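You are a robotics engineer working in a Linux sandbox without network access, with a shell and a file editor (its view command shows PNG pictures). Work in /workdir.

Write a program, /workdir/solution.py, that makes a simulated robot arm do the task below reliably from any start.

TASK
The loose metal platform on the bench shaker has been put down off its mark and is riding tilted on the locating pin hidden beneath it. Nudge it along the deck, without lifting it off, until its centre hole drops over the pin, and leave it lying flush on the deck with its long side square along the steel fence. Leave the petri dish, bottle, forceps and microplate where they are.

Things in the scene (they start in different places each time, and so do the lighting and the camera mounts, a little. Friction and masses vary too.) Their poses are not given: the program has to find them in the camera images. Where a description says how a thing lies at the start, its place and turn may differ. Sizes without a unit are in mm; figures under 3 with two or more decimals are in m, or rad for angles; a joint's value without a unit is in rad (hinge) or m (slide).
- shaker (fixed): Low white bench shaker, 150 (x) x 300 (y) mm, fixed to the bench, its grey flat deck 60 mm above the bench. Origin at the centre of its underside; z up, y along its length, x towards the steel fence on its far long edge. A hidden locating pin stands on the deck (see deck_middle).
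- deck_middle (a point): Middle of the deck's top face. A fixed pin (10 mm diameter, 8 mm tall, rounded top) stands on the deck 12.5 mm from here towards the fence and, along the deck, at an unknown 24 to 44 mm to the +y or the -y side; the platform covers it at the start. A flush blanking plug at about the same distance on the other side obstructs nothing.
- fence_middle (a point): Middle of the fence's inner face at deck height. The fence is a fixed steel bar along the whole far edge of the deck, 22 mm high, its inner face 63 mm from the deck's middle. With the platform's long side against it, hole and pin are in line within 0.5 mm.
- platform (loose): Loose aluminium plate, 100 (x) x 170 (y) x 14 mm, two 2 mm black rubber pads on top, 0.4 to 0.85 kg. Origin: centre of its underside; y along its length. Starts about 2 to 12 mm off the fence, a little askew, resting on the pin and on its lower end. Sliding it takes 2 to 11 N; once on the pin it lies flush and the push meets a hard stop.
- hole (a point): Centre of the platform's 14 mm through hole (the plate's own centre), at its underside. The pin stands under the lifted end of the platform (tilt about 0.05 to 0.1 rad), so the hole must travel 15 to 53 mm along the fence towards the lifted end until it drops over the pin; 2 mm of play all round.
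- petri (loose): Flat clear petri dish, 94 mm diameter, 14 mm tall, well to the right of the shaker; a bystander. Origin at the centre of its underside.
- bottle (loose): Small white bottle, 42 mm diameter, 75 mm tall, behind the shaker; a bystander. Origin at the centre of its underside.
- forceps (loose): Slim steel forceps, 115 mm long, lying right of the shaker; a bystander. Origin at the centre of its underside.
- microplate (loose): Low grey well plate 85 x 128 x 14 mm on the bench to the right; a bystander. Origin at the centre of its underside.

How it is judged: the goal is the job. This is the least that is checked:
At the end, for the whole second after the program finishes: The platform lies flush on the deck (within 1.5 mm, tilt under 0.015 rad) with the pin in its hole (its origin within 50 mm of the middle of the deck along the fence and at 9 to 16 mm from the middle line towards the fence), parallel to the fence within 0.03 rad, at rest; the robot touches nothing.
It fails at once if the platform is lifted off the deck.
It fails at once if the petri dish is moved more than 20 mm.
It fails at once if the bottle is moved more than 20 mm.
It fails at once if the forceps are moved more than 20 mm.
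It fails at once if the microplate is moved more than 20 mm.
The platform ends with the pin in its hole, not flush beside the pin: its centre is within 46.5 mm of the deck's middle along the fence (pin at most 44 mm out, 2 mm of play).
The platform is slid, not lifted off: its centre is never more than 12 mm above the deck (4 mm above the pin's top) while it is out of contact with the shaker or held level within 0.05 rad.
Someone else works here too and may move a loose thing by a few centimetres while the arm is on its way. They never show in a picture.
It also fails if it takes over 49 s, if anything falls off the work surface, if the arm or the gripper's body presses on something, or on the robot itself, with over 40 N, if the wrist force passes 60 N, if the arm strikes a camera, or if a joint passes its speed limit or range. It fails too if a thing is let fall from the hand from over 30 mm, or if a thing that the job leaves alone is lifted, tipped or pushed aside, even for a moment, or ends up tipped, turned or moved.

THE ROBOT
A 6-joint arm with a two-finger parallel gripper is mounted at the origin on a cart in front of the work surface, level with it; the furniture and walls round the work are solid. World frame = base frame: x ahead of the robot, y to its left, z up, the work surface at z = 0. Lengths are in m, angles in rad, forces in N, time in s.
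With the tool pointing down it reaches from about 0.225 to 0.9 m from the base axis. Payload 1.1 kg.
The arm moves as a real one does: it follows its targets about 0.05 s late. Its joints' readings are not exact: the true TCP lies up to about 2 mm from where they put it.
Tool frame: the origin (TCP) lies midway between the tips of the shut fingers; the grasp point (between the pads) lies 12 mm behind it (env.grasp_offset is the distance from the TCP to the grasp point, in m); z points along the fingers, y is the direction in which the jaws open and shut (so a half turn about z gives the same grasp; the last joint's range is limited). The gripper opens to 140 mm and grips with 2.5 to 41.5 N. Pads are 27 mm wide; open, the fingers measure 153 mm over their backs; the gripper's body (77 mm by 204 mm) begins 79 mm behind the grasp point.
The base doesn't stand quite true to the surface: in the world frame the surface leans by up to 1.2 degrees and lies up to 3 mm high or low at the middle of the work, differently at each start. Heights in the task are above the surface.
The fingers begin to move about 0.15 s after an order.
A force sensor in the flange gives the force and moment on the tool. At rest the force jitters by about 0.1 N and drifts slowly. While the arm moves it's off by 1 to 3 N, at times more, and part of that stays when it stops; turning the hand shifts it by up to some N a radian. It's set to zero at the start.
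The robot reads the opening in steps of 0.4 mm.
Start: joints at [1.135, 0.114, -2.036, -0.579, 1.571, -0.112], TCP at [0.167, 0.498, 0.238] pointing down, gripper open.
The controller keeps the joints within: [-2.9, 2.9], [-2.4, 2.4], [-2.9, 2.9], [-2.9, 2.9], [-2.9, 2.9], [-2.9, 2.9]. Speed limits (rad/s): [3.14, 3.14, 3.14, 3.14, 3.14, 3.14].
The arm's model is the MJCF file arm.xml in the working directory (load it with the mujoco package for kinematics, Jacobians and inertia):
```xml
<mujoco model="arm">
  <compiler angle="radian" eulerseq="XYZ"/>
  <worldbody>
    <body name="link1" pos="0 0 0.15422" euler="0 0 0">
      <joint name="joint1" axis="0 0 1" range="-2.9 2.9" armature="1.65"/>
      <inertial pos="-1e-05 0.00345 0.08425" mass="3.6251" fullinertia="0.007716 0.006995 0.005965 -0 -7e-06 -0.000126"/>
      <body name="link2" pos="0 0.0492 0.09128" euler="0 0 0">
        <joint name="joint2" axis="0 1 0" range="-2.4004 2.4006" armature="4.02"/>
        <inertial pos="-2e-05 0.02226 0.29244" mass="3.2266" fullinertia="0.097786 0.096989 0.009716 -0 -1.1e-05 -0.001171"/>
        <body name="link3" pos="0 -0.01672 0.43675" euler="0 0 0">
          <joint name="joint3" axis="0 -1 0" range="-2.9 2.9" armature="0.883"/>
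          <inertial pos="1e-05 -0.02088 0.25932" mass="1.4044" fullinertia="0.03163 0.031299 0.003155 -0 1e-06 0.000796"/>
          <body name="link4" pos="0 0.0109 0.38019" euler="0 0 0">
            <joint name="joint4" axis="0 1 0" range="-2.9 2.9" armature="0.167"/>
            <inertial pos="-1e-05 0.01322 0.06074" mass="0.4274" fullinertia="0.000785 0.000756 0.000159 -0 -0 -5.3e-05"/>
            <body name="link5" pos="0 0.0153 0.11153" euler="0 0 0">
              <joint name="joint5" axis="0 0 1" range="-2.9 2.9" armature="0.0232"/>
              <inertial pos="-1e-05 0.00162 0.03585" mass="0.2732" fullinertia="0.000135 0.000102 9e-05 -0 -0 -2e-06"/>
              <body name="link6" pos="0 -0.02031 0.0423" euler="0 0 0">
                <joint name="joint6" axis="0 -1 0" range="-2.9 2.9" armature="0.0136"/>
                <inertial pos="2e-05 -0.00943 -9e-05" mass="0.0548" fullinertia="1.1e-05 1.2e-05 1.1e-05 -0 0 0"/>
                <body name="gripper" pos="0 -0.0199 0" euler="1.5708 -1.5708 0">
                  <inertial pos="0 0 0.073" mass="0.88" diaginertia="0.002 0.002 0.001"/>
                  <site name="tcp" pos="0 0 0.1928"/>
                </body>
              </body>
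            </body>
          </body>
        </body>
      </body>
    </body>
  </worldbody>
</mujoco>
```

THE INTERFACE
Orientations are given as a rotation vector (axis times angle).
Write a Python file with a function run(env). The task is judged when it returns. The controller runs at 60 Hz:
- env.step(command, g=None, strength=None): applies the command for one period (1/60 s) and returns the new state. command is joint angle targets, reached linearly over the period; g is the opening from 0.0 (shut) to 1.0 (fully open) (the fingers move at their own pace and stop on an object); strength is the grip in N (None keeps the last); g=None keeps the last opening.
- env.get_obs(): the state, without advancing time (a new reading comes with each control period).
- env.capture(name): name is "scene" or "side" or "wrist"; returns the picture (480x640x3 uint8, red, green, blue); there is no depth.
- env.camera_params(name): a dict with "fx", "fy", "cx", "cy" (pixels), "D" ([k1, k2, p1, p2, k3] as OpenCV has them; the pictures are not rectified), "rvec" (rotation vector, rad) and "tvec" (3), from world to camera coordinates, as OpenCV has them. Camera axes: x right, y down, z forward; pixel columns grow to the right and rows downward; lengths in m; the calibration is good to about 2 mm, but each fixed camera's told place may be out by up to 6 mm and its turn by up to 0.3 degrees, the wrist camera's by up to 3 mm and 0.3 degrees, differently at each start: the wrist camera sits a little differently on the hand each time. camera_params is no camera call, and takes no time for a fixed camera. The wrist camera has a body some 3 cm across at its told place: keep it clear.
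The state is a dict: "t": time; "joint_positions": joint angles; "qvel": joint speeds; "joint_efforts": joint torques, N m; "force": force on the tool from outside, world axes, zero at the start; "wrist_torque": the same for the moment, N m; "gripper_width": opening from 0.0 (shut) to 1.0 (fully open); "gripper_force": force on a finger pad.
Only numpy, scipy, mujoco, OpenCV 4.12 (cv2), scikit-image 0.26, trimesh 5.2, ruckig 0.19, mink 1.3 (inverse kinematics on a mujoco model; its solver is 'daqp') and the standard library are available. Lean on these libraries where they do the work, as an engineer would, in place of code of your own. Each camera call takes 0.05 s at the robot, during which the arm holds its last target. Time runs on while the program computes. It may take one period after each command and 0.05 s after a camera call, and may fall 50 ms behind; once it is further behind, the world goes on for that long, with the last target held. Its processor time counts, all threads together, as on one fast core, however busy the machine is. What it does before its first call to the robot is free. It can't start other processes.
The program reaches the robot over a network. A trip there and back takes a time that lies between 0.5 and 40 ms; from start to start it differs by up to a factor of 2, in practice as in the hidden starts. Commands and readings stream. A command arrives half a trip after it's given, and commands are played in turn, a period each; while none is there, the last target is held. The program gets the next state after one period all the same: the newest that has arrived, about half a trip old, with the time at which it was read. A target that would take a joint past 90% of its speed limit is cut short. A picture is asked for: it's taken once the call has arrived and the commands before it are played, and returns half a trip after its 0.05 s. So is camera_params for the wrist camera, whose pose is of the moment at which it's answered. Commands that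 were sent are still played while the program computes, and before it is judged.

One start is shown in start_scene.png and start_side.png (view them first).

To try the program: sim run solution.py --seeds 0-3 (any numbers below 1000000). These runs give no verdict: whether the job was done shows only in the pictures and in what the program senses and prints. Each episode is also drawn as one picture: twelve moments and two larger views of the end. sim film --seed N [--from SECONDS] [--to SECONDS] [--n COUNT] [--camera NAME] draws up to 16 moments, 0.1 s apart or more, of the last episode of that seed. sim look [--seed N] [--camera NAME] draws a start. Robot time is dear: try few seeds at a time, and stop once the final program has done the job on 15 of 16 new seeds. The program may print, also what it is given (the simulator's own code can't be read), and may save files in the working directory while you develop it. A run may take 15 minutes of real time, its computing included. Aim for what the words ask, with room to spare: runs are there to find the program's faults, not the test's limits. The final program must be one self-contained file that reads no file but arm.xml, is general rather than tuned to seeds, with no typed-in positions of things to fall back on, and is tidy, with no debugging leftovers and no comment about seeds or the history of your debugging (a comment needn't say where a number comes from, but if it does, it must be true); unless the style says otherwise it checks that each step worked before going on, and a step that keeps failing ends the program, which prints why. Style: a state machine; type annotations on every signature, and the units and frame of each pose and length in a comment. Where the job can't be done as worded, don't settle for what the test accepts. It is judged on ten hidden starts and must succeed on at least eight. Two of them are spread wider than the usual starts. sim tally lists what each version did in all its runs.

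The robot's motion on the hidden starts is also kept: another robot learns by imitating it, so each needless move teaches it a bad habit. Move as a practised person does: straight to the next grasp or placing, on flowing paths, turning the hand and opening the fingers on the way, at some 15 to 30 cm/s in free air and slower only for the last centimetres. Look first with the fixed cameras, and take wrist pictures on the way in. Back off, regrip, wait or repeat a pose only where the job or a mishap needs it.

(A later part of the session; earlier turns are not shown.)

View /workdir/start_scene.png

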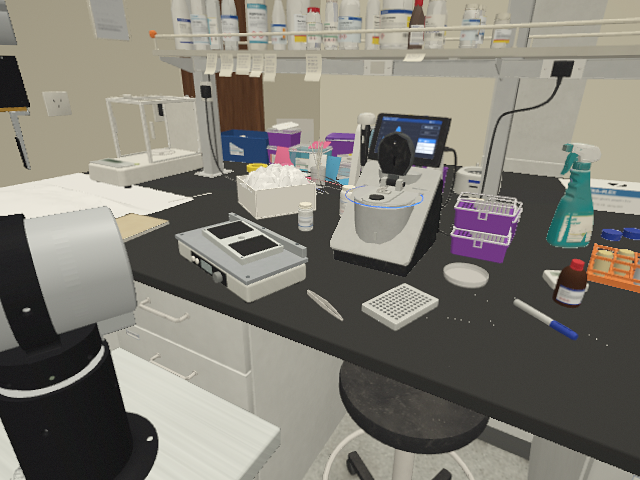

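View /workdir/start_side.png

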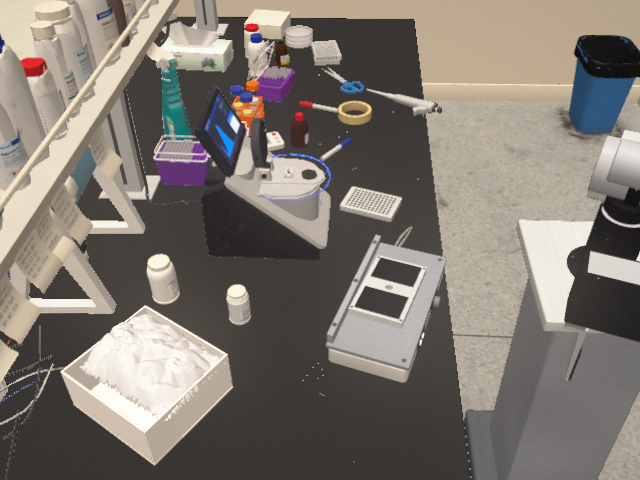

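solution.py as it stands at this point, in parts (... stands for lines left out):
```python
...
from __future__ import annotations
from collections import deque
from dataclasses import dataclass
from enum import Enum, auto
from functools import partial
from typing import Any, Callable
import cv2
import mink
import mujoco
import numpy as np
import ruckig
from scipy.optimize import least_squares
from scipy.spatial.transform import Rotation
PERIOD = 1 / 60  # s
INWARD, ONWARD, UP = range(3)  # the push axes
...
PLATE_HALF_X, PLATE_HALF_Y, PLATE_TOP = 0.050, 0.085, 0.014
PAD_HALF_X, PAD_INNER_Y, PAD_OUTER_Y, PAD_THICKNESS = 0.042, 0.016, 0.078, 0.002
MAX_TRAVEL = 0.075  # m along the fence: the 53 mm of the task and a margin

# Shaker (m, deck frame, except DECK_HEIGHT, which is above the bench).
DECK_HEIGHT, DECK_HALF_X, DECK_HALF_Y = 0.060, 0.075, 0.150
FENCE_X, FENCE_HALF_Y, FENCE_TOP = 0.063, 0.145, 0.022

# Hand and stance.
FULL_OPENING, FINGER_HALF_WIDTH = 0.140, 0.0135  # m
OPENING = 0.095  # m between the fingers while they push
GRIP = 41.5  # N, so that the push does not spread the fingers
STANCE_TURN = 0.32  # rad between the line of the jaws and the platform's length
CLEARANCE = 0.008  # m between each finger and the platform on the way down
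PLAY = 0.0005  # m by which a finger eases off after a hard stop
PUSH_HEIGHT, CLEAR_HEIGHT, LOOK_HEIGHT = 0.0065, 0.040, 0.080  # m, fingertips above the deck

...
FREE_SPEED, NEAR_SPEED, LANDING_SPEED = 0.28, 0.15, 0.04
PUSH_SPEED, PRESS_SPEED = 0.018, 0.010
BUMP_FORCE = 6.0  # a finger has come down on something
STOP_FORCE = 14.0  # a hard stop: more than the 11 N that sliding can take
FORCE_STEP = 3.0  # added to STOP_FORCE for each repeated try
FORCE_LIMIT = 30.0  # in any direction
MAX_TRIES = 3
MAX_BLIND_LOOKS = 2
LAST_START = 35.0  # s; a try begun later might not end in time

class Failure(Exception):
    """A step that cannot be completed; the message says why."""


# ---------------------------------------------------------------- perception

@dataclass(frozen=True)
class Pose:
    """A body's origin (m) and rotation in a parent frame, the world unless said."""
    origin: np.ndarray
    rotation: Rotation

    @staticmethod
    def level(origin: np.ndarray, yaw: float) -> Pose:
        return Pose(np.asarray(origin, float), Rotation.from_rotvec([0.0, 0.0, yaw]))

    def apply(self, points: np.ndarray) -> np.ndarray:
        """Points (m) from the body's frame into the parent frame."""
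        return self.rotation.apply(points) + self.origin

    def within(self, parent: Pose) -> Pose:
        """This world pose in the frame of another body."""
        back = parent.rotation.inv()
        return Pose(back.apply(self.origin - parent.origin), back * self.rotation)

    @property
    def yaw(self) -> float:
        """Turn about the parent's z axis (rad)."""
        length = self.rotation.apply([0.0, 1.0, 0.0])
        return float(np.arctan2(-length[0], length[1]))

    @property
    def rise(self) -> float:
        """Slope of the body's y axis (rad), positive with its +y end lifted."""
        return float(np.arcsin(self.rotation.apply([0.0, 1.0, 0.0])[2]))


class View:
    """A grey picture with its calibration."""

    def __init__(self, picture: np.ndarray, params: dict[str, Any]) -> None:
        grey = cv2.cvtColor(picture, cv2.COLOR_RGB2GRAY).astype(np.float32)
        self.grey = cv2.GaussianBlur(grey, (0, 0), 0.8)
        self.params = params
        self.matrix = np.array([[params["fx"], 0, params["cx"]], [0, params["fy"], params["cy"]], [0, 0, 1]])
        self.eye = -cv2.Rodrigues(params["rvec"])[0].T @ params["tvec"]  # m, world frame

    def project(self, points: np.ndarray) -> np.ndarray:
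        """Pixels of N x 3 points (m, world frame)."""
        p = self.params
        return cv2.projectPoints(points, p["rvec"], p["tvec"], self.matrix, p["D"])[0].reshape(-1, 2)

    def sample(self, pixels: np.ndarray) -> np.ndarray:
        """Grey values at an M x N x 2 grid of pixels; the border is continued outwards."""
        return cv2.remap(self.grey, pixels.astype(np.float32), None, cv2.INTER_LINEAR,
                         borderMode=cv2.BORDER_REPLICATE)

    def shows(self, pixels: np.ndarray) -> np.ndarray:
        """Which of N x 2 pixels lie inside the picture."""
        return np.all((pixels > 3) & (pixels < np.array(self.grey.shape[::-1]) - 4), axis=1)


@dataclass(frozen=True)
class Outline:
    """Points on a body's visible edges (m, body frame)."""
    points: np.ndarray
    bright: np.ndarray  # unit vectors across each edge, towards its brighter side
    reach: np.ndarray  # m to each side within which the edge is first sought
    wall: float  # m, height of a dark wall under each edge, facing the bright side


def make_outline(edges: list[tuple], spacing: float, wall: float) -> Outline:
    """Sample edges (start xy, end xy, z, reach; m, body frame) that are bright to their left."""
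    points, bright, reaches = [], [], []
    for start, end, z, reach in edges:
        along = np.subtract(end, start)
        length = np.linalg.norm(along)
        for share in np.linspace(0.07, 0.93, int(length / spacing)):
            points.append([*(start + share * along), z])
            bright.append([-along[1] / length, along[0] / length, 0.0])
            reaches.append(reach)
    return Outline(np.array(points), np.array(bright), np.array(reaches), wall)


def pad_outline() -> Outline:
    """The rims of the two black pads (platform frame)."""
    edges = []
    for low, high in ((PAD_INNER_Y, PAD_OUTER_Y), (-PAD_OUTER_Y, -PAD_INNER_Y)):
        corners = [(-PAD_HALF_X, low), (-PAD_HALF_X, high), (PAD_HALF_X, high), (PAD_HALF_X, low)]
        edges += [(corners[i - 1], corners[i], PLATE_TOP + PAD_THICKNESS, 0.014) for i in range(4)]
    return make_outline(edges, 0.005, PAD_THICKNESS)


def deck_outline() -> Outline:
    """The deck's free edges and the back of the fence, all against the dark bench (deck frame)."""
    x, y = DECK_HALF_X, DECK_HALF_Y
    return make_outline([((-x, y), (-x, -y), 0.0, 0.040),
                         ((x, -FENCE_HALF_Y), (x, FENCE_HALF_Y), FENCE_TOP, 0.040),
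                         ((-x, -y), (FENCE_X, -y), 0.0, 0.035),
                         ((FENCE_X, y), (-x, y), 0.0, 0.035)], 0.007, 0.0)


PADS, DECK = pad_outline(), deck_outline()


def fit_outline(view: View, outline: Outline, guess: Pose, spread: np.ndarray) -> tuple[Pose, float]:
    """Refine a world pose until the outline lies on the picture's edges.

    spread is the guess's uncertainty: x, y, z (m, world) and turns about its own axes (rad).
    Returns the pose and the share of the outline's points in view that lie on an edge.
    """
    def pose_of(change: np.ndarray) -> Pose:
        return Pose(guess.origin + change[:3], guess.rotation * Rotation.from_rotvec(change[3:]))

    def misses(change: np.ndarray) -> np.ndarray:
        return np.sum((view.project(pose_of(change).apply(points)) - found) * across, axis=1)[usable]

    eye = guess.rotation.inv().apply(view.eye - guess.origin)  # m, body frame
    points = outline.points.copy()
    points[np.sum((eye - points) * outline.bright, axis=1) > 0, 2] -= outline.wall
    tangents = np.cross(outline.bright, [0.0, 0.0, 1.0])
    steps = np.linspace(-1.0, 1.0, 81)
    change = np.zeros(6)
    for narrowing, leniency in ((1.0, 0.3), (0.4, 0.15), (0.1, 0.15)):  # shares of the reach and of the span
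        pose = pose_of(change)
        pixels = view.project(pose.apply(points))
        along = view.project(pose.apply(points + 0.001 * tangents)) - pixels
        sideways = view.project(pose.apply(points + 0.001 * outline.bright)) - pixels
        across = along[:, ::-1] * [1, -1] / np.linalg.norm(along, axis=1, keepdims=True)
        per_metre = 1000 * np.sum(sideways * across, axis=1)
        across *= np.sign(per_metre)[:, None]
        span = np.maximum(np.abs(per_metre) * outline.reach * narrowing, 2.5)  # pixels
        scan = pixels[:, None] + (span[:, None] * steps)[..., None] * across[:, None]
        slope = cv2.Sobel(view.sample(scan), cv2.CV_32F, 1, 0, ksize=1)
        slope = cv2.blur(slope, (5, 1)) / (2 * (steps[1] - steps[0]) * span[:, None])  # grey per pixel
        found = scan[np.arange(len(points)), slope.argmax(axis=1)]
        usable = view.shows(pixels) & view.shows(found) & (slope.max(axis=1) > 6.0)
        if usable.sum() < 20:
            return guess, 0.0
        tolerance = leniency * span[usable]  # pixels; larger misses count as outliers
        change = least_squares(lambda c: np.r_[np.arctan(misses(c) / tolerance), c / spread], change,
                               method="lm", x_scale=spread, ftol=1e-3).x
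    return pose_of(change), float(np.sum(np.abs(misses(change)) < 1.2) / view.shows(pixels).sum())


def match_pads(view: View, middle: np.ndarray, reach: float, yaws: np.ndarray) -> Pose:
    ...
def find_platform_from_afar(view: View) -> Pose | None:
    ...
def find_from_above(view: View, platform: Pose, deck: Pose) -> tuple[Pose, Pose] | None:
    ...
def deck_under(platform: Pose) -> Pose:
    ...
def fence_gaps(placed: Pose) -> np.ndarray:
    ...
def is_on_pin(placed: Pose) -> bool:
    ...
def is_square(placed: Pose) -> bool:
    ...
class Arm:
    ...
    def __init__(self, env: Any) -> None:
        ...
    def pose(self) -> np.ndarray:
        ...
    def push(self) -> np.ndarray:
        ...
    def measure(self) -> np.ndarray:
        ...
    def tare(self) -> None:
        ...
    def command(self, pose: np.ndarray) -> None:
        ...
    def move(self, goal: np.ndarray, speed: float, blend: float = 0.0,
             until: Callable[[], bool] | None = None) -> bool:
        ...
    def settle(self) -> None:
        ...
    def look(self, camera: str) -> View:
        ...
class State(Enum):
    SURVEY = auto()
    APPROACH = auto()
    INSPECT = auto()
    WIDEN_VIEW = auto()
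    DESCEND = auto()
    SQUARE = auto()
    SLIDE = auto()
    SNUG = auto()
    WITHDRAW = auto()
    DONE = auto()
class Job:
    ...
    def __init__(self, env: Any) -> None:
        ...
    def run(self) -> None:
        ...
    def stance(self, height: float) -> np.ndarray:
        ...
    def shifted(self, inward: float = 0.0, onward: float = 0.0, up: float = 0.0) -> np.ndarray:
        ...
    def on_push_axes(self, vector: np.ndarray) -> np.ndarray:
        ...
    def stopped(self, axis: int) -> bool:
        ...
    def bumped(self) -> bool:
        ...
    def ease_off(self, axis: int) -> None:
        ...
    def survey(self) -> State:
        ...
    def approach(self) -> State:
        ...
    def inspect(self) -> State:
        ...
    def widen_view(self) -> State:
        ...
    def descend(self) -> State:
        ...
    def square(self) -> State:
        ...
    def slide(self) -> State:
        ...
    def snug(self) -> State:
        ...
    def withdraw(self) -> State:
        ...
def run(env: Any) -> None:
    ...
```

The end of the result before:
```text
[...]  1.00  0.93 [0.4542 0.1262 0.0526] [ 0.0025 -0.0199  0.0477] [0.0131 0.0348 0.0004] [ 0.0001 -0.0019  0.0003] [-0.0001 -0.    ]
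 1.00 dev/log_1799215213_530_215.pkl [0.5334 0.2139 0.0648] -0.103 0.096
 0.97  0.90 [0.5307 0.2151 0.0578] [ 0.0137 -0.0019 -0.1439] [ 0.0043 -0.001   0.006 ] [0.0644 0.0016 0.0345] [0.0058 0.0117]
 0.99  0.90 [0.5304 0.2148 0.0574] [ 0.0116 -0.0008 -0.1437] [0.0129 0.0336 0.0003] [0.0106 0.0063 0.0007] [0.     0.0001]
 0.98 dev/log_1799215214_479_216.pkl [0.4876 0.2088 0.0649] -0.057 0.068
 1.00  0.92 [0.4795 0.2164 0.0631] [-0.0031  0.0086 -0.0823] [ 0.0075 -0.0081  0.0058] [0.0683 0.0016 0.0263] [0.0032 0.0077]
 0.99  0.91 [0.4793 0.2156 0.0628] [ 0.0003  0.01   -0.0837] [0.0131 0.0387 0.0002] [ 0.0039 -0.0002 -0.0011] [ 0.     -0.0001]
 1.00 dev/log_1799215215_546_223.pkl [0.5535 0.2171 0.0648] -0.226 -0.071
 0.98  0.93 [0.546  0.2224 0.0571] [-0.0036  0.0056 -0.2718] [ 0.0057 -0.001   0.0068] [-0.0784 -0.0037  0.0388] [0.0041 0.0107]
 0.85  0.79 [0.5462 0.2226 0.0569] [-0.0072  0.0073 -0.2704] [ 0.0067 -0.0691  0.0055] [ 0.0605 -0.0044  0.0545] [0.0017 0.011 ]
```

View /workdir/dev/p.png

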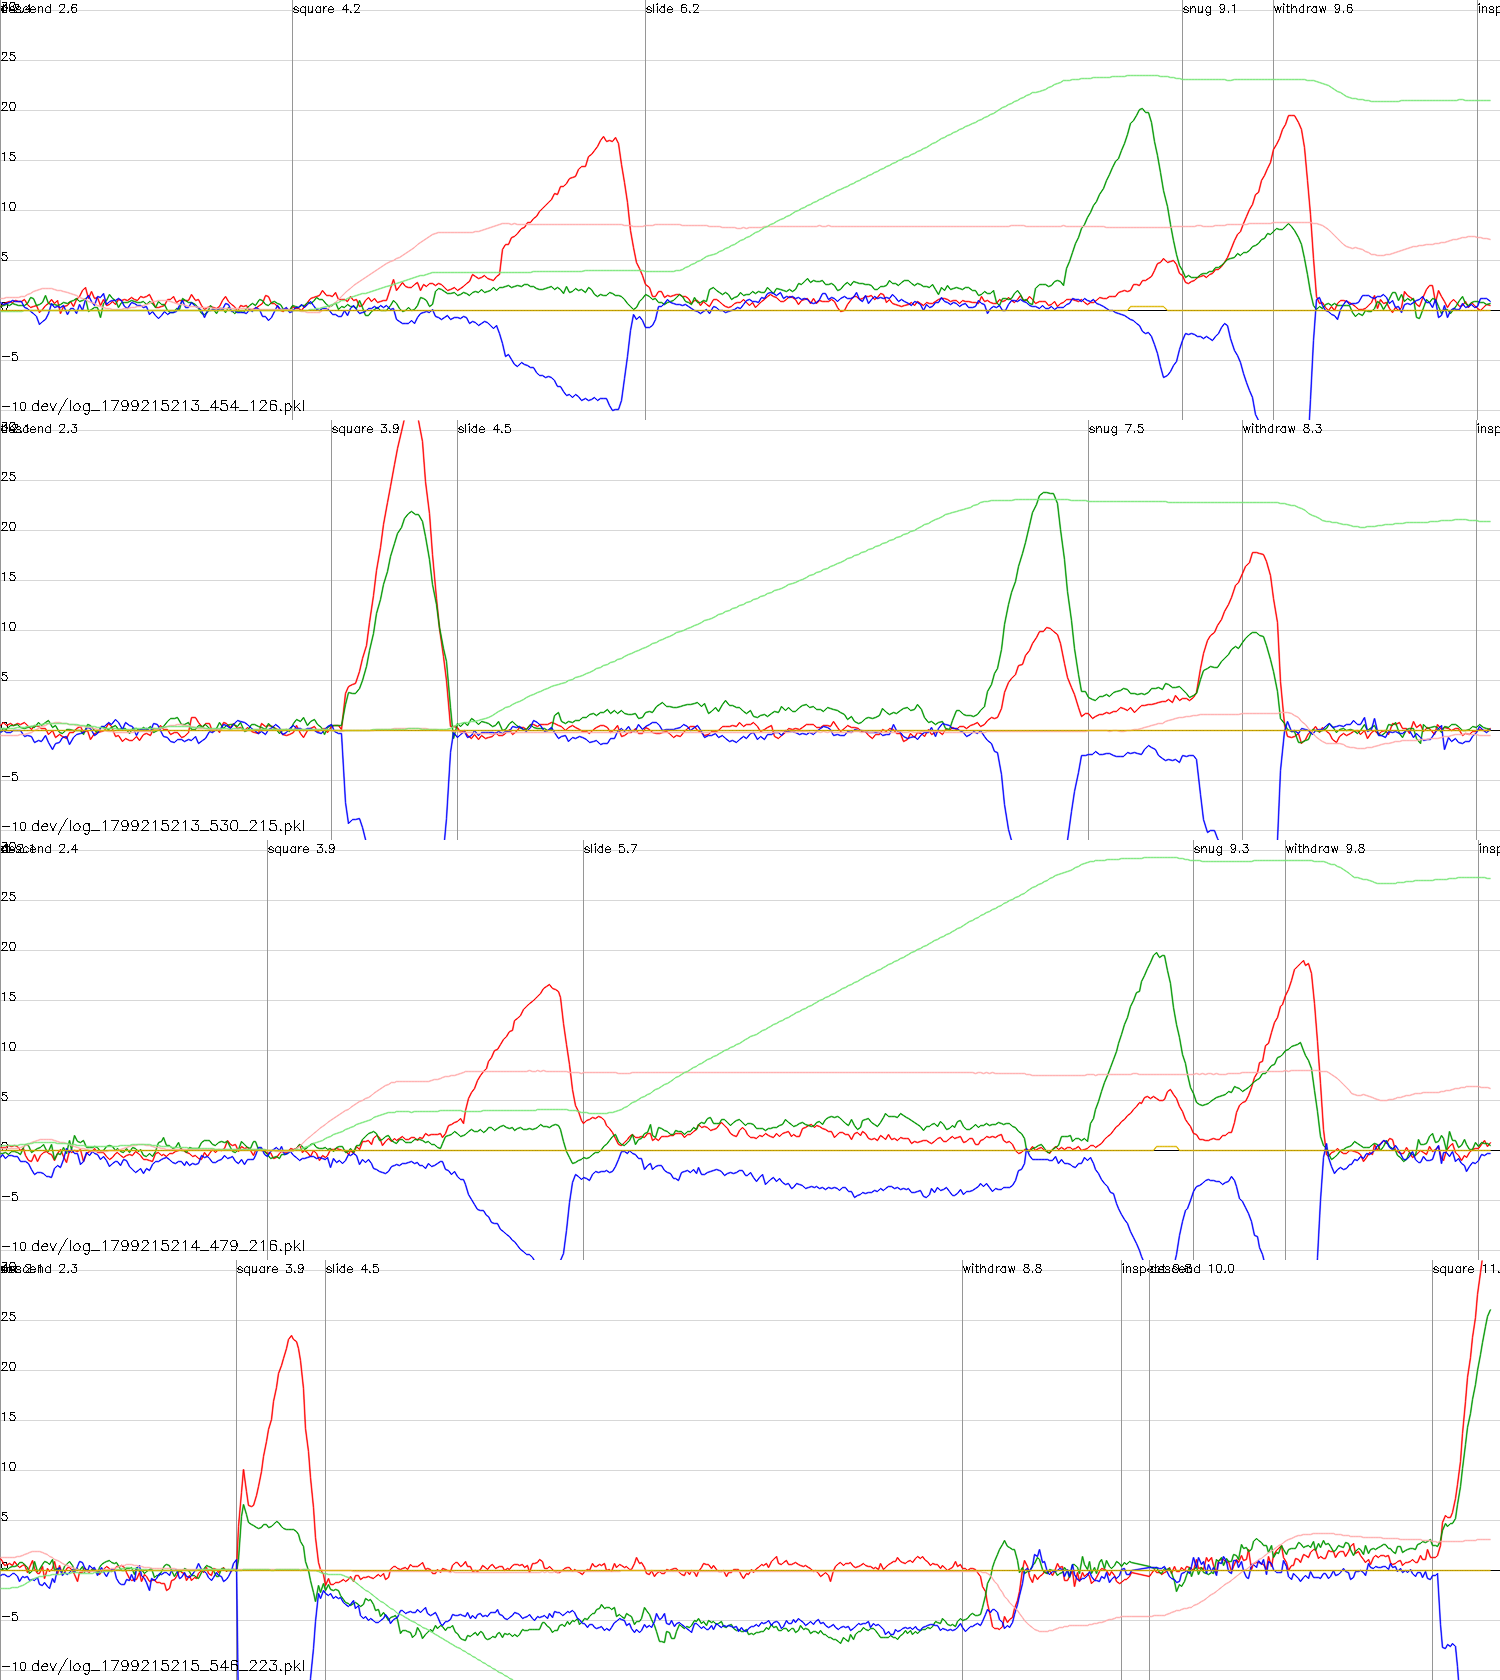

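```bash
cd /workdir; cat > dev/z.py <<'E'
import pickle,glob,sys,numpy as np,mujoco,cv2
np.set_printoptions(precision=1,suppress=True,linewidth=170)
m=mujoco.MjModel.from_xml_path('arm.xml');d=mujoco.MjData(m)
def fk(q):d.qpos[:]=q;mujoco.mj_kinematics(m,d);return d.site_xpos[0].copy()
ims=[]
for f in sorted(glob.glob('dev/log_*.pkl')):
    L=pickle.load(open(f,'rb'));R=L['R'];mk=L['marks']
    i0=[i for n,i in mk if n=='square'][0]
    ims.append(cv2.resize(L['pics'][1][1][270:,180:600],None,fx=1.5,fy=1.5))
    print(f)
    for i in (list(range(i0-12,i0+30,3)) if '530' in f or '546' in f else [i0-3,i0+6,i0+20,i0+40,i0+70,i0+90]):
        q,o=L['rows'][i];print(i-i0,(fk(q)-L['o'])@R*1e3,(fk(o['joint_positions'])-L['o'])@R*1e3,(o['force']-L['rows'][i0-9][1]['force'])@R)
ims+= [ims[0]*0]*(9-len(ims))
cv2.imwrite('dev/f.png',(255*(np.vstack([np.hstack(ims[i:i+3]) for i in (0,3,6)])[...,::-1]/255)**.5).astype('u1'))
E
python dev/z.py
```

View /workdir/dev/f.png

```text
dev/log_1799215092_509_258.pkl
-3 [ -50.4 -102.8    6.8] [ -50.  -102.8    7.5] [ 0.2  0.2 -1.8]
6 [ -49.4 -102.3    6.8] [ -50.3 -102.7    7.1] [ 0.6  0.1 -1.1]
20 [ -46.3 -100.6    6.8] [ -47.4 -101.     6.8] [-0.3 -0.  -0.9]
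40 [-41.9 -98.3   6.7] [-42.8 -98.7   6.7] [-0.5  0.3 -1.1]
70 [-36.6 -96.5   6.6] [-37.5 -96.3   6.5] [-1.6  0.2  0.2]
90 [-34.  -96.5   6.6] [-34.6 -96.6   6.5] [-1.1 -0.   0.3]
dev/log_1799215093_501_141.pkl
-3 [-53.4  57.6   6.8] [-53.4  57.8   7.1] [-0.5  0.9 -0.1]
6 [-52.4  57.2   6.8] [-53.4  57.6   6.9] [-0.7  0.9 -0.3]
20 [-49.2  55.8   6.8] [-50.5  56.1   6.8] [-0.   0.2  0.1]
40 [-44.7  53.7   6.8] [-45.7  54.1   6.8] [-0.1  0.9 -0.4]
70 [-38.3  51.    6.8] [-39.3  51.4   6.7] [-2.3  0.8  1. ]
90 [-35.7  51.2   6.8] [-36.5  51.1   6.6] [-2.4  0.4  0.3]
dev/log_1799215093_595_316.pkl
-3 [ -52.  -106.5    6.9] [ -52.1 -106.5    7.1] [-0.4  0.2 -0.8]
6 [ -51.1 -106.     6.9] [ -52.1 -106.5    7.1] [-0.3 -0.2 -0. ]
20 [ -48.  -104.6    6.9] [ -48.9 -105.     6.9] [-1.6  0.3  0.4]
40 [ -43.4 -102.4    7. ] [ -44.2 -102.8    7. ] [-1.1 -0.3 -0.2]
70 [ -37.6 -100.1    7. ] [-37.8 -99.8   7. ] [-1.5  0.2  0.4]
90 [ -35.  -100.1    7. ] [ -35.6 -100.     7. ] [-1.9  0.1 -0.6]
dev/log_1799215213_454_126.pkl
-3 [-48.6 -55.    7.9] [-48.5 -55.   10.8] [ 1.6  0.5 -0.7]
6 [-47.3 -54.2   7.3] [-49.1 -55.    6.3] [ 0.3 -0.1 -1.5]
20 [-41.7 -51.4   7.3] [-43.8 -52.4   7.6] [ 0.5  0.2 -1.1]
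40 [-33.7 -47.6   7.2] [-36.  -48.6   7.2] [-1.1  0.5  0.7]
70 [-29.8 -47.7   7.2] [-31.4 -47.5   6.9] [-5.1 -1.9  4. ]
90 [-26.4 -47.8   7.2] [-31.5 -47.3   5.3] [-11.2  -1.8   7.9]
dev/log_1799215213_530_215.pkl
-12 [-49.5 -55.5  12.8] [-49.5 -55.5  15.4] [0.1 1.  0. ]
-9 [-49.5 -55.6  10.8] [-49.5 -55.6  13.4] [0. 0. 0.]
-6 [-49.5 -55.6   8.8] [-49.5 -55.6  11.4] [-0.5  0.1 -0.1]
-3 [-49.5 -55.6   7.3] [-49.4 -55.6   9.4] [-0.4  0.6  0.4]
0 [-49.5 -55.5   6.8] [-49.5 -55.6   7.5] [-0.7  0.4 -0.5]
3 [-49.2 -55.3   6.8] [-49.8 -55.7   6.2] [-0.4  0.4  0.5]
6 [-48.2 -54.7   6.8] [-49.7 -55.7   6.1] [-4.9 -2.8  9. ]
9 [-47.  -54.2   6.8] [-49.7 -55.7   6.1] [-7.5 -4.   9.8]
12 [-45.8 -53.6   6.8] [-49.6 -55.6   6.1] [-13.8  -8.8  18.5]
15 [-44.6 -53.1   6.8] [-49.5 -55.6   6. ] [-20.9 -13.7  28.4]
18 [-43.6 -52.8   6.8] [-49.3 -55.5   6. ] [-26.9 -17.8  36.1]
21 [-43.6 -52.7   6.8] [-49.3 -55.4   6. ] [-31.6 -20.3  42.1]
24 [-44.9 -52.8   6.8] [-49.2 -55.4   6. ] [-31.6 -20.7  43.2]
27 [-46.8 -53.    6.8] [-49.3 -55.4   6. ] [-25.2 -18.5  36.1]
dev/log_1799215214_479_216.pkl
-3 [-46.7 -61.8   7.4] [-46.7 -61.8   9.7] [ 0.2  0.8 -1.2]
6 [-45.5 -60.9   6.9] [-47.1 -62.    6.1] [ 0.6  1.3 -0.6]
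20 [-40.1 -57.9   7. ] [-41.6 -59.6   7.1] [ 1.1  0.6 -0. ]
40 [-33.2 -54.3   7. ] [-34.2 -54.7   6.9] [-0.1 -0.1  1.2]
70 [-29.4 -54.6   7. ] [-31.  -54.1   6.7] [-4.9 -0.9  3.5]
90 [-26.1 -54.6   7. ] [-31.  -53.9   5.3] [-14.   -1.2   9.5]
dev/log_1799215215_546_223.pkl
-12 [-52.3  49.6  12.8] [-52.3  49.6  15.4] [-0.1 -0.5 -0.4]
-9 [-52.3  49.6  10.8] [-52.3  49.6  13.4] [0. 0. 0.]
-6 [-52.3  49.6   8.8] [-52.3  49.7  11.4] [ 0.1 -0.2 -0.1]
-3 [-52.3  49.6   7.3] [-52.3  49.7   9.4] [ 0.1  0.  -0.1]
0 [-52.3  49.6   6.8] [-52.4  49.6   7.5] [ 0.1  0.2 -1.8]
3 [-52.   49.4   6.8] [-52.2  49.6   7.1] [-9.9 -6.5 20.5]
6 [-50.9  48.9   6.8] [-52.3  49.6   7.2] [-6.2 -4.5 13.2]
9 [-49.7  48.3   6.8] [-52.3  49.6   7.1] [-8.1 -4.2 14.4]
12 [-48.5  47.6   6.8] [-52.3  49.6   7.2] [-12.7  -4.5  18.9]
15 [-47.3  47.    6.8] [-52.3  49.6   7.2] [-16.7  -4.6  23.7]
18 [-46.3  46.5   6.8] [-52.2  49.6   7.2] [-20.3  -4.3  26.8]
21 [-46.2  46.4   6.8] [-52.2  49.6   7.2] [-22.8  -4.   29. ]
24 [-47.4  46.6   6.8] [-52.3  49.6   7.2] [-22.6  -3.8  27.5]
27 [-49.3  46.6   6.8] [-52.3  49.6   7.3] [-18.   -2.4  21. ]
```

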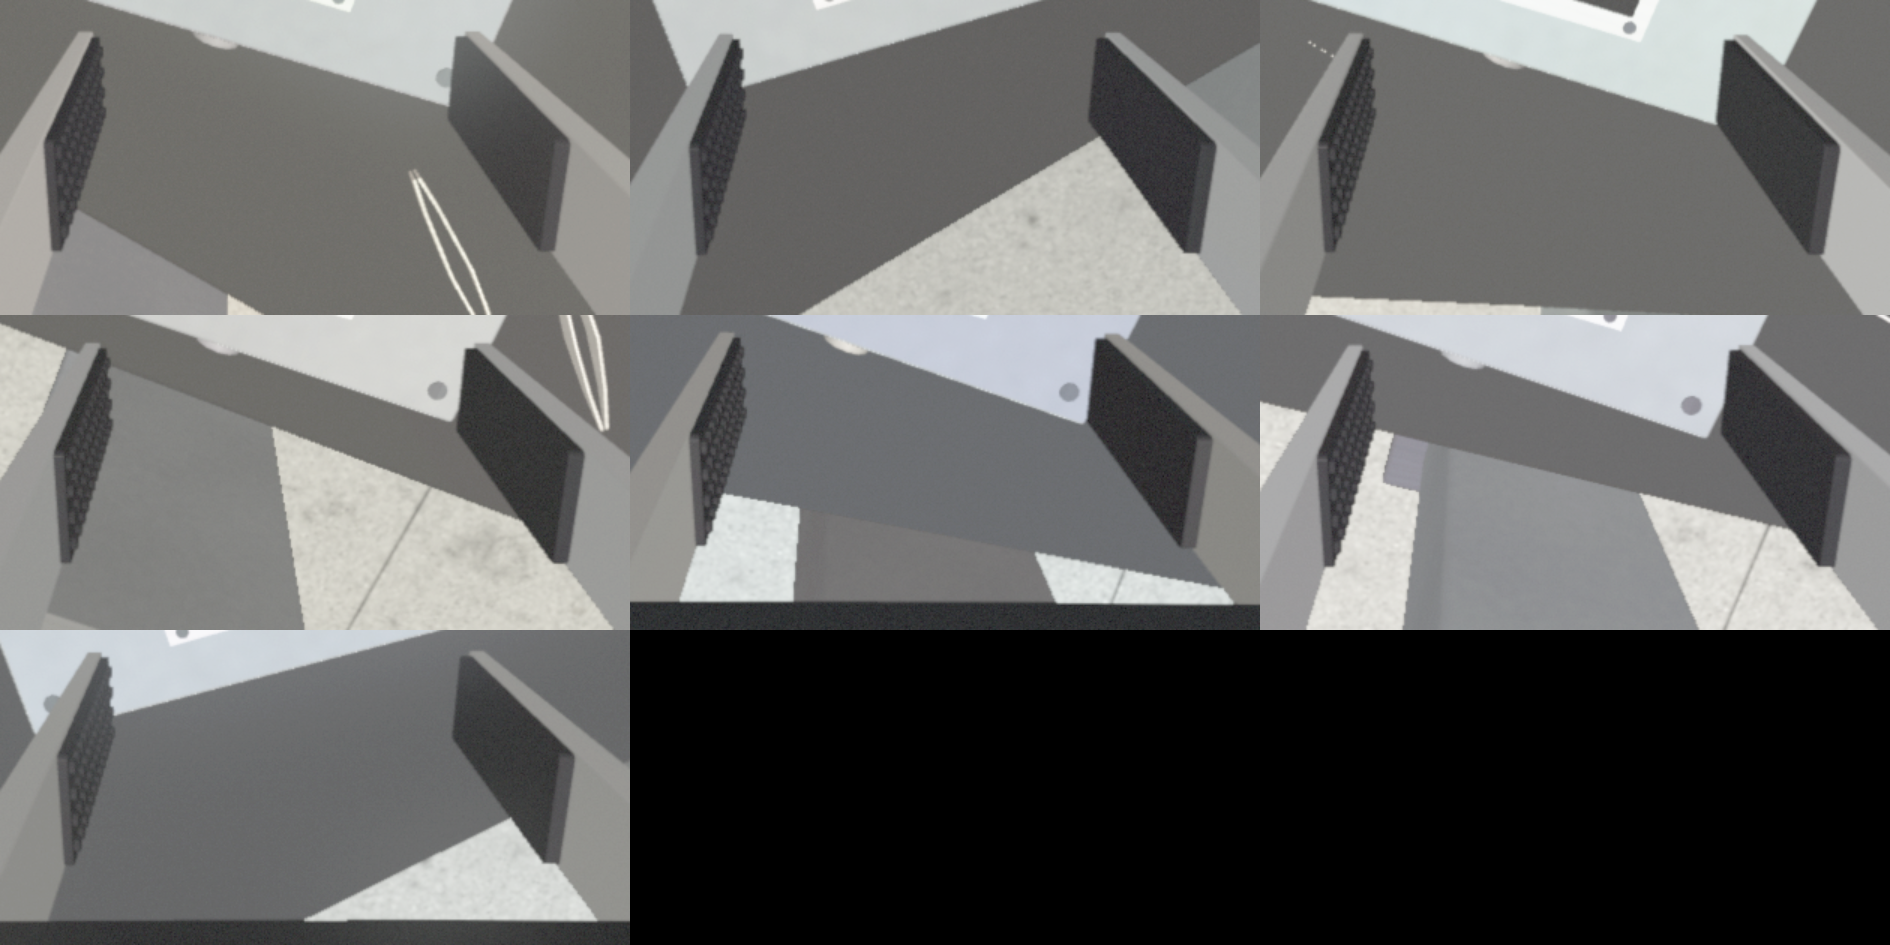

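```bash
cd /workdir; cat > dev/touch.py <<'E'
import sys,types,pickle,time,numpy as np
S=types.ModuleType('sol');sys.modules['sol']=S;exec(compile(open('/workdir/solution.py').read(),'sol','exec'),S.__dict__)
def run(env):
    j=S.Job(env);j.survey();p0=j.platform;j.approach();a=j.arm;a.settle();a.settle()
    im=env.capture('wrist');c=env.camera_params('wrist');q=a.state['joint_positions']
    j.platform,j.deck=S.find_from_above(S.View(im,c),j.platform,j.deck)
    print('moved',j.platform.origin-p0.origin)
    a.move(j.stance(.04),.15,.006);a.move(j.stance(.012),.06);a.settle();a.tare()
    a.move(j.stance(-.005),.005,until=lambda:a.push[2]<-2)
    tcp=a.measure();h=j.deck.rotation.inv().apply(tcp[:3]-j.deck.origin);print(h)
    a.move(j.stance(.012),.05)
    pickle.dump(dict(im=im,c=c,q=q,h=h,tcp=tcp,sense=j.sense,o=j.deck.origin,r=j.deck.rotation.as_rotvec()),open('/workdir/dev/touch_%d.pkl'%(time.time()*1000),'wb'))
E
sim run dev/touch.py --seeds 7-12 | grep -v drawn
python - <<'E'
import pickle,glob,cv2,numpy as np
im=pickle.load(open(sorted(glob.glob('dev/touch_*.pkl'))[0],'rb'))['im']
a=np.hstack([im[280:460,190:280],im[280:460,470:590]])
cv2.imwrite('dev/f.png',(255*(cv2.resize(a,None,fx=6,fy=6,interpolation=cv2.INTER_CUBIC)[...,::-1]/255)**.55).astype('u1'))
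E
```

View /workdir/dev/f.png

```text
seed 7: ran (7.02 s)
  peaks (forces smoothed over 0.04 s; joint_speed as a share of its limit): {'wrist_N': 7.84, 'joint_speed': 0.24}
  printed:
    moved [-0.0005832   0.0005856   0.00384115]
    [-0.05147069  0.0488819   0.00418829]
seed 8: ran (7.48 s, 0.05 s of it while the program computed)
  peaks (forces smoothed over 0.04 s; joint_speed as a share of its limit): {'wrist_N': 11.43, 'joint_speed': 0.22}
  printed:
    moved [ 0.00022266  0.00652309 -0.00081046]
    [-0.07593651  0.04860736  0.00073445]
seed 9: ran (6.97 s, 0.06 s of it while the program computed)
  peaks (forces smoothed over 0.04 s; joint_speed as a share of its limit): {'wrist_N': 8.9, 'joint_speed': 0.2}
  printed:
    moved [-0.00234339 -0.01302521 -0.00195027]
    [-0.05420179  0.04308702  0.00360745]
seed 10: ran (6.68 s)
  peaks (forces smoothed over 0.04 s; joint_speed as a share of its limit): {'wrist_N': 10.7, 'joint_speed': 0.22}
  printed:
    moved [-0.00156601 -0.00281955  0.0005358 ]
    [-0.0521591   0.0528406   0.00585176]
seed 11: ran (7.01 s)
  peaks (forces smoothed over 0.04 s; joint_speed as a share of its limit): {'wrist_N': 9.84, 'joint_speed': 0.24}
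  printed:
    moved [-0.01225749 -0.00124055 -0.00671695]
    [-0.04888636  0.05721829  0.00519753]
seed 12: ran (7.46 s)
  peaks (forces smoothed over 0.04 s; joint_speed as a share of its limit): {'wrist_N': 7.86, 'joint_speed': 0.28}
  printed:
    moved [-0.00188277 -0.00219468 -0.00080245]
    [-0.04987548  0.0469664   0.00272831]
6 run
```

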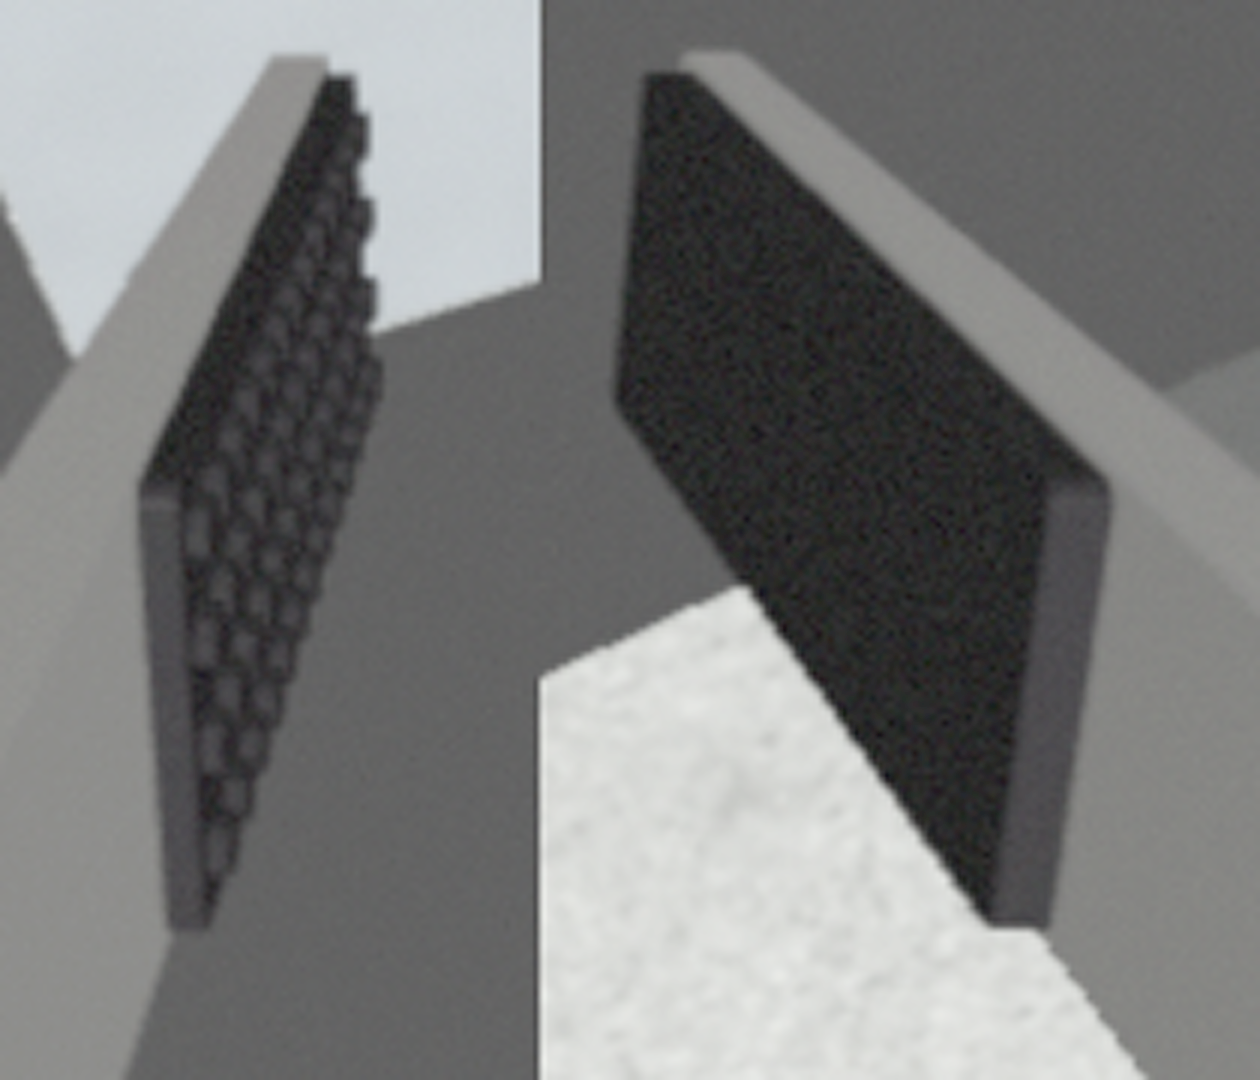

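```bash
cd /workdir; python - <<'E'
s=open('solution.py').read()
def rep(a,b):
    global s
    assert s.count(a)==1,a
    s=s.replace(a,b)
a=s.index("@dataclass(frozen=True)\nclass Outline");b=s.index("def fit_outline")
s=s[:a]+'''@dataclass(frozen=True)
class Outline:
    """Points on a body's visible edges (m, body frame)."""
    points: np.ndarray
    tangents: np.ndarray  # unit vectors along each edge
    bright: np.ndarray  # unit vectors across each edge, towards its brighter side
    reach: float  # m to each side within which an edge is first sought
    wall: float  # m, height of a dark wall under each edge, facing the bright side

    @staticmethod
    def of(edges: list[tuple], spacing: float, reach: float, wall: float = 0.0) -> Outline:
        """Sample edges, each (start, end, direction of the bright side), every spacing (m)."""
        rows = []
        for start, end, bright in edges:
            along = np.subtract(end, start)
            length = np.linalg.norm(along)
            rows += [(start + share * along, along / length, bright)
                     for share in np.linspace(0.07, 0.93, int(length / spacing))]
        return Outline(*np.array(rows).transpose(1, 0, 2), reach, wall)


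def pad_outline() -> Outline:
    """The rims of the two black pads (platform frame)."""
    x, z, edges = PAD_HALF_X, PLATE_TOP + PAD_THICKNESS, []
    for low, high in ((PAD_INNER_Y, PAD_OUTER_Y), (-PAD_OUTER_Y, -PAD_INNER_Y)):
        edges += [((-x, low, z), (-x, high, z), (-1, 0, 0)), ((x, low, z), (x, high, z), (1, 0, 0)),
                  ((-x, low, z), (x, low, z), (0, -1, 0)), ((-x, high, z), (x, high, z), (0, 1, 0))]
    return Outline.of(edges, spacing=0.005, reach=0.014, wall=PAD_THICKNESS)


def deck_outline() -> Outline:
    """The deck's free edges and the back of the fence, all against the dark bench (deck frame)."""
    x, y = DECK_HALF_X, DECK_HALF_Y
    return Outline.of([((-x, -y, 0), (-x, y, 0), (1, 0, 0)),
                       ((x, -FENCE_HALF_Y, FENCE_TOP), (x, FENCE_HALF_Y, FENCE_TOP), (-1, 0, 0)),
                       ((-x, -y, 0), (FENCE_X, -y, 0), (0, 1, 0)),
                       ((-x, y, 0), (FENCE_X, y, 0), (0, -1, 0))], spacing=0.007, reach=0.038)


def finger_outline() -> Outline:
    """The seams between each finger and its black pad, with the jaws at OPENING (tool frame)."""
    edges = []
    for side in (-1, 1):
        y = side * (OPENING / 2 + SEAM_Y)
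        edges += [((SEAM_X, y, -0.003), (SEAM_X, y, SEAM_Z), (0, side, 0)),
                  ((SEAM_X, y, SEAM_Z), (-SEAM_X, y, SEAM_Z), (0, side, 0))]
    return Outline.of(edges, spacing=0.002, reach=0.007)


PADS, DECK, FINGERS = pad_outline(), deck_outline(), finger_outline()


'''+s[b:]
rep("    tangents = np.cross(outline.bright, [0.0, 0.0, 1.0])\n","")
rep("0.001 * tangents","0.001 * outline.tangents")
rep("OPENING = 0.095","SEAM_X, SEAM_Y, SEAM_Z = 0.0125, 0.003, -0.055\nOPENING = 0.095")
open('solution.py','w').write(s)
E
cat > dev/fc.py <<'E'
import sys;sys.path.insert(0,'.')
import pickle,glob,numpy as np,solution as S,cv2,mujoco
from scipy.spatial.transform import Rotation as Rot
np.set_printoptions(precision=2,suppress=True,linewidth=170)
m=mujoco.MjModel.from_xml_path('arm.xml');d=mujoco.MjData(m)
def fk(q):d.qpos[:]=q;mujoco.mj_kinematics(m,d);return S.Pose(d.site_xpos[0].copy(),Rot.from_matrix(d.site_xmat[0].reshape(3,3)))
I=[]
for f in sorted(glob.glob('dev/touch_*.pkl')):
    L=pickle.load(open(f,'rb'));I.append((S.View(L['im'],L['c']),fk(L['q']),L['h'][2],L['sense']))
for f in sorted(glob.glob('dev/log_*.pkl'))[:7]:
    L=pickle.load(open(f,'rb'));i=[i for n,i in L['marks'] if n=='descend'][0]
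    I.append((S.View(*L['pics'][1][1:]),fk(L['rows'][i-1][0]),.0061 if '530' in f else .0072 if '546' in f else np.nan,L['sense']))
v,h=I[0][:2]
for px in [(243.5,293),(213.3,361),(218,434),(495,292),(565,360),(555,434)]:
    c=v.params;r=np.r_[cv2.undistortPoints(np.array([[px]],float),v.matrix,c['D']).ravel(),1];r=h.rotation.inv().apply(cv2.Rodrigues(c['rvec'])[0].T@r);e=h.rotation.inv().apply(v.eye-h.origin)
    y=np.sign(r[1]+.1*0)*.0505;print(1e3*(e+r*(y-e[1])/r[1]))
if len(sys.argv)>1:S.SEAM_X,S.SEAM_Y,S.SEAM_Z=map(float,sys.argv[1:])
O=S.finger_outline();A=[]
for v,h,z,s in I:
    p,sup=S.fit_outline(v,O,h,np.array([.01]*3+[.001]*3));o=p.within(h);dz=(p.origin-h.origin)[2];A.append(o.origin)
    print(s,o.origin*1e3,o.rotation.as_rotvec()*1e3,round(sup,2),'touch %.1f corrected %.1f'%(z*1e3,(z+dz)*1e3), h.rotation.inv().apply(v.eye-h.origin)*1e3)
print(np.mean(A,0)*1e3,np.std(A,0)*1e3)
E
python dev/fc.py
```

```text
[ 12.77 -50.5   -4.92]
[ 12.6  -50.5  -56.37]
[-11.  -50.5 -56.8]
[10.15 50.5   2.62]
[ 10.47  50.5  -52.08]
[-14.05  50.5  -52.78]
-1.0 [-1.19 -0.92  0.96] [-0.39 -0.38 -0.32] 1.0 touch 4.2 corrected 3.2 [  77.91  -20.18 -170.85]
-1.0 [-2.92 -1.99  3.29] [ 0.44  0.12 -0.15] 1.0 touch 5.9 corrected 2.6 [  77.9   -20.14 -170.78]
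-1.0 [-0.99  0.77  0.6 ] [0.15 0.42 0.66] 1.0 touch 3.6 corrected 3.0 [  77.74  -20.46 -171.17]
-1.0 [ 1.23 -5.   -5.36] [-0.1  -0.13  0.06] 0.63 touch 0.7 corrected 6.1 [  77.62  -20.32 -170.92]
-1.0 [-3.63  0.69  2.56] [-0.14 -0.09  0.65] 1.0 touch 5.2 corrected 2.6 [  77.93  -20.18 -170.82]
-1.0 [-0.4  -0.21  0.04] [ 0.4  -0.14  0.53] 1.0 touch 2.7 corrected 2.7 [  77.86  -20.04 -170.58]
1.0 [-3.1  -1.81  1.82] [-0.06 -0.18 -0.17] 1.0 touch nan corrected nan [  77.37  -19.75 -170.2 ]
-1.0 [-2.83  1.42  1.04] [ 0.64 -0.24  0.18] 1.0 touch nan corrected nan [  77.98  -19.55 -170.74]
1.0 [-3.73  0.9   2.32] [0.   0.2  0.67] 1.0 touch nan corrected nan [  77.85  -19.48 -170.47]
1.0 [-1.56  0.24  0.47] [0.29 0.   0.42] 1.0 touch nan corrected nan [  77.47  -19.82 -170.77]
1.0 [0.33 1.12 3.19] [-0.13 -0.11  0.37] 1.0 touch 6.1 corrected 2.9 [  77.57  -19.61 -170.51]
1.0 [-1.67  1.29 -0.2 ] [ 0.47 -0.09  0.29] 1.0 touch nan corrected nan [  77.59  -19.63 -170.51]
1.0 [-0.45  0.71  4.51] [ 0.05 -0.14  0.11] 1.0 touch 7.2 corrected 2.7 [  78.12  -19.44 -170.3 ]
[-1.61 -0.21  1.17] [1.5  1.75 2.32]
```

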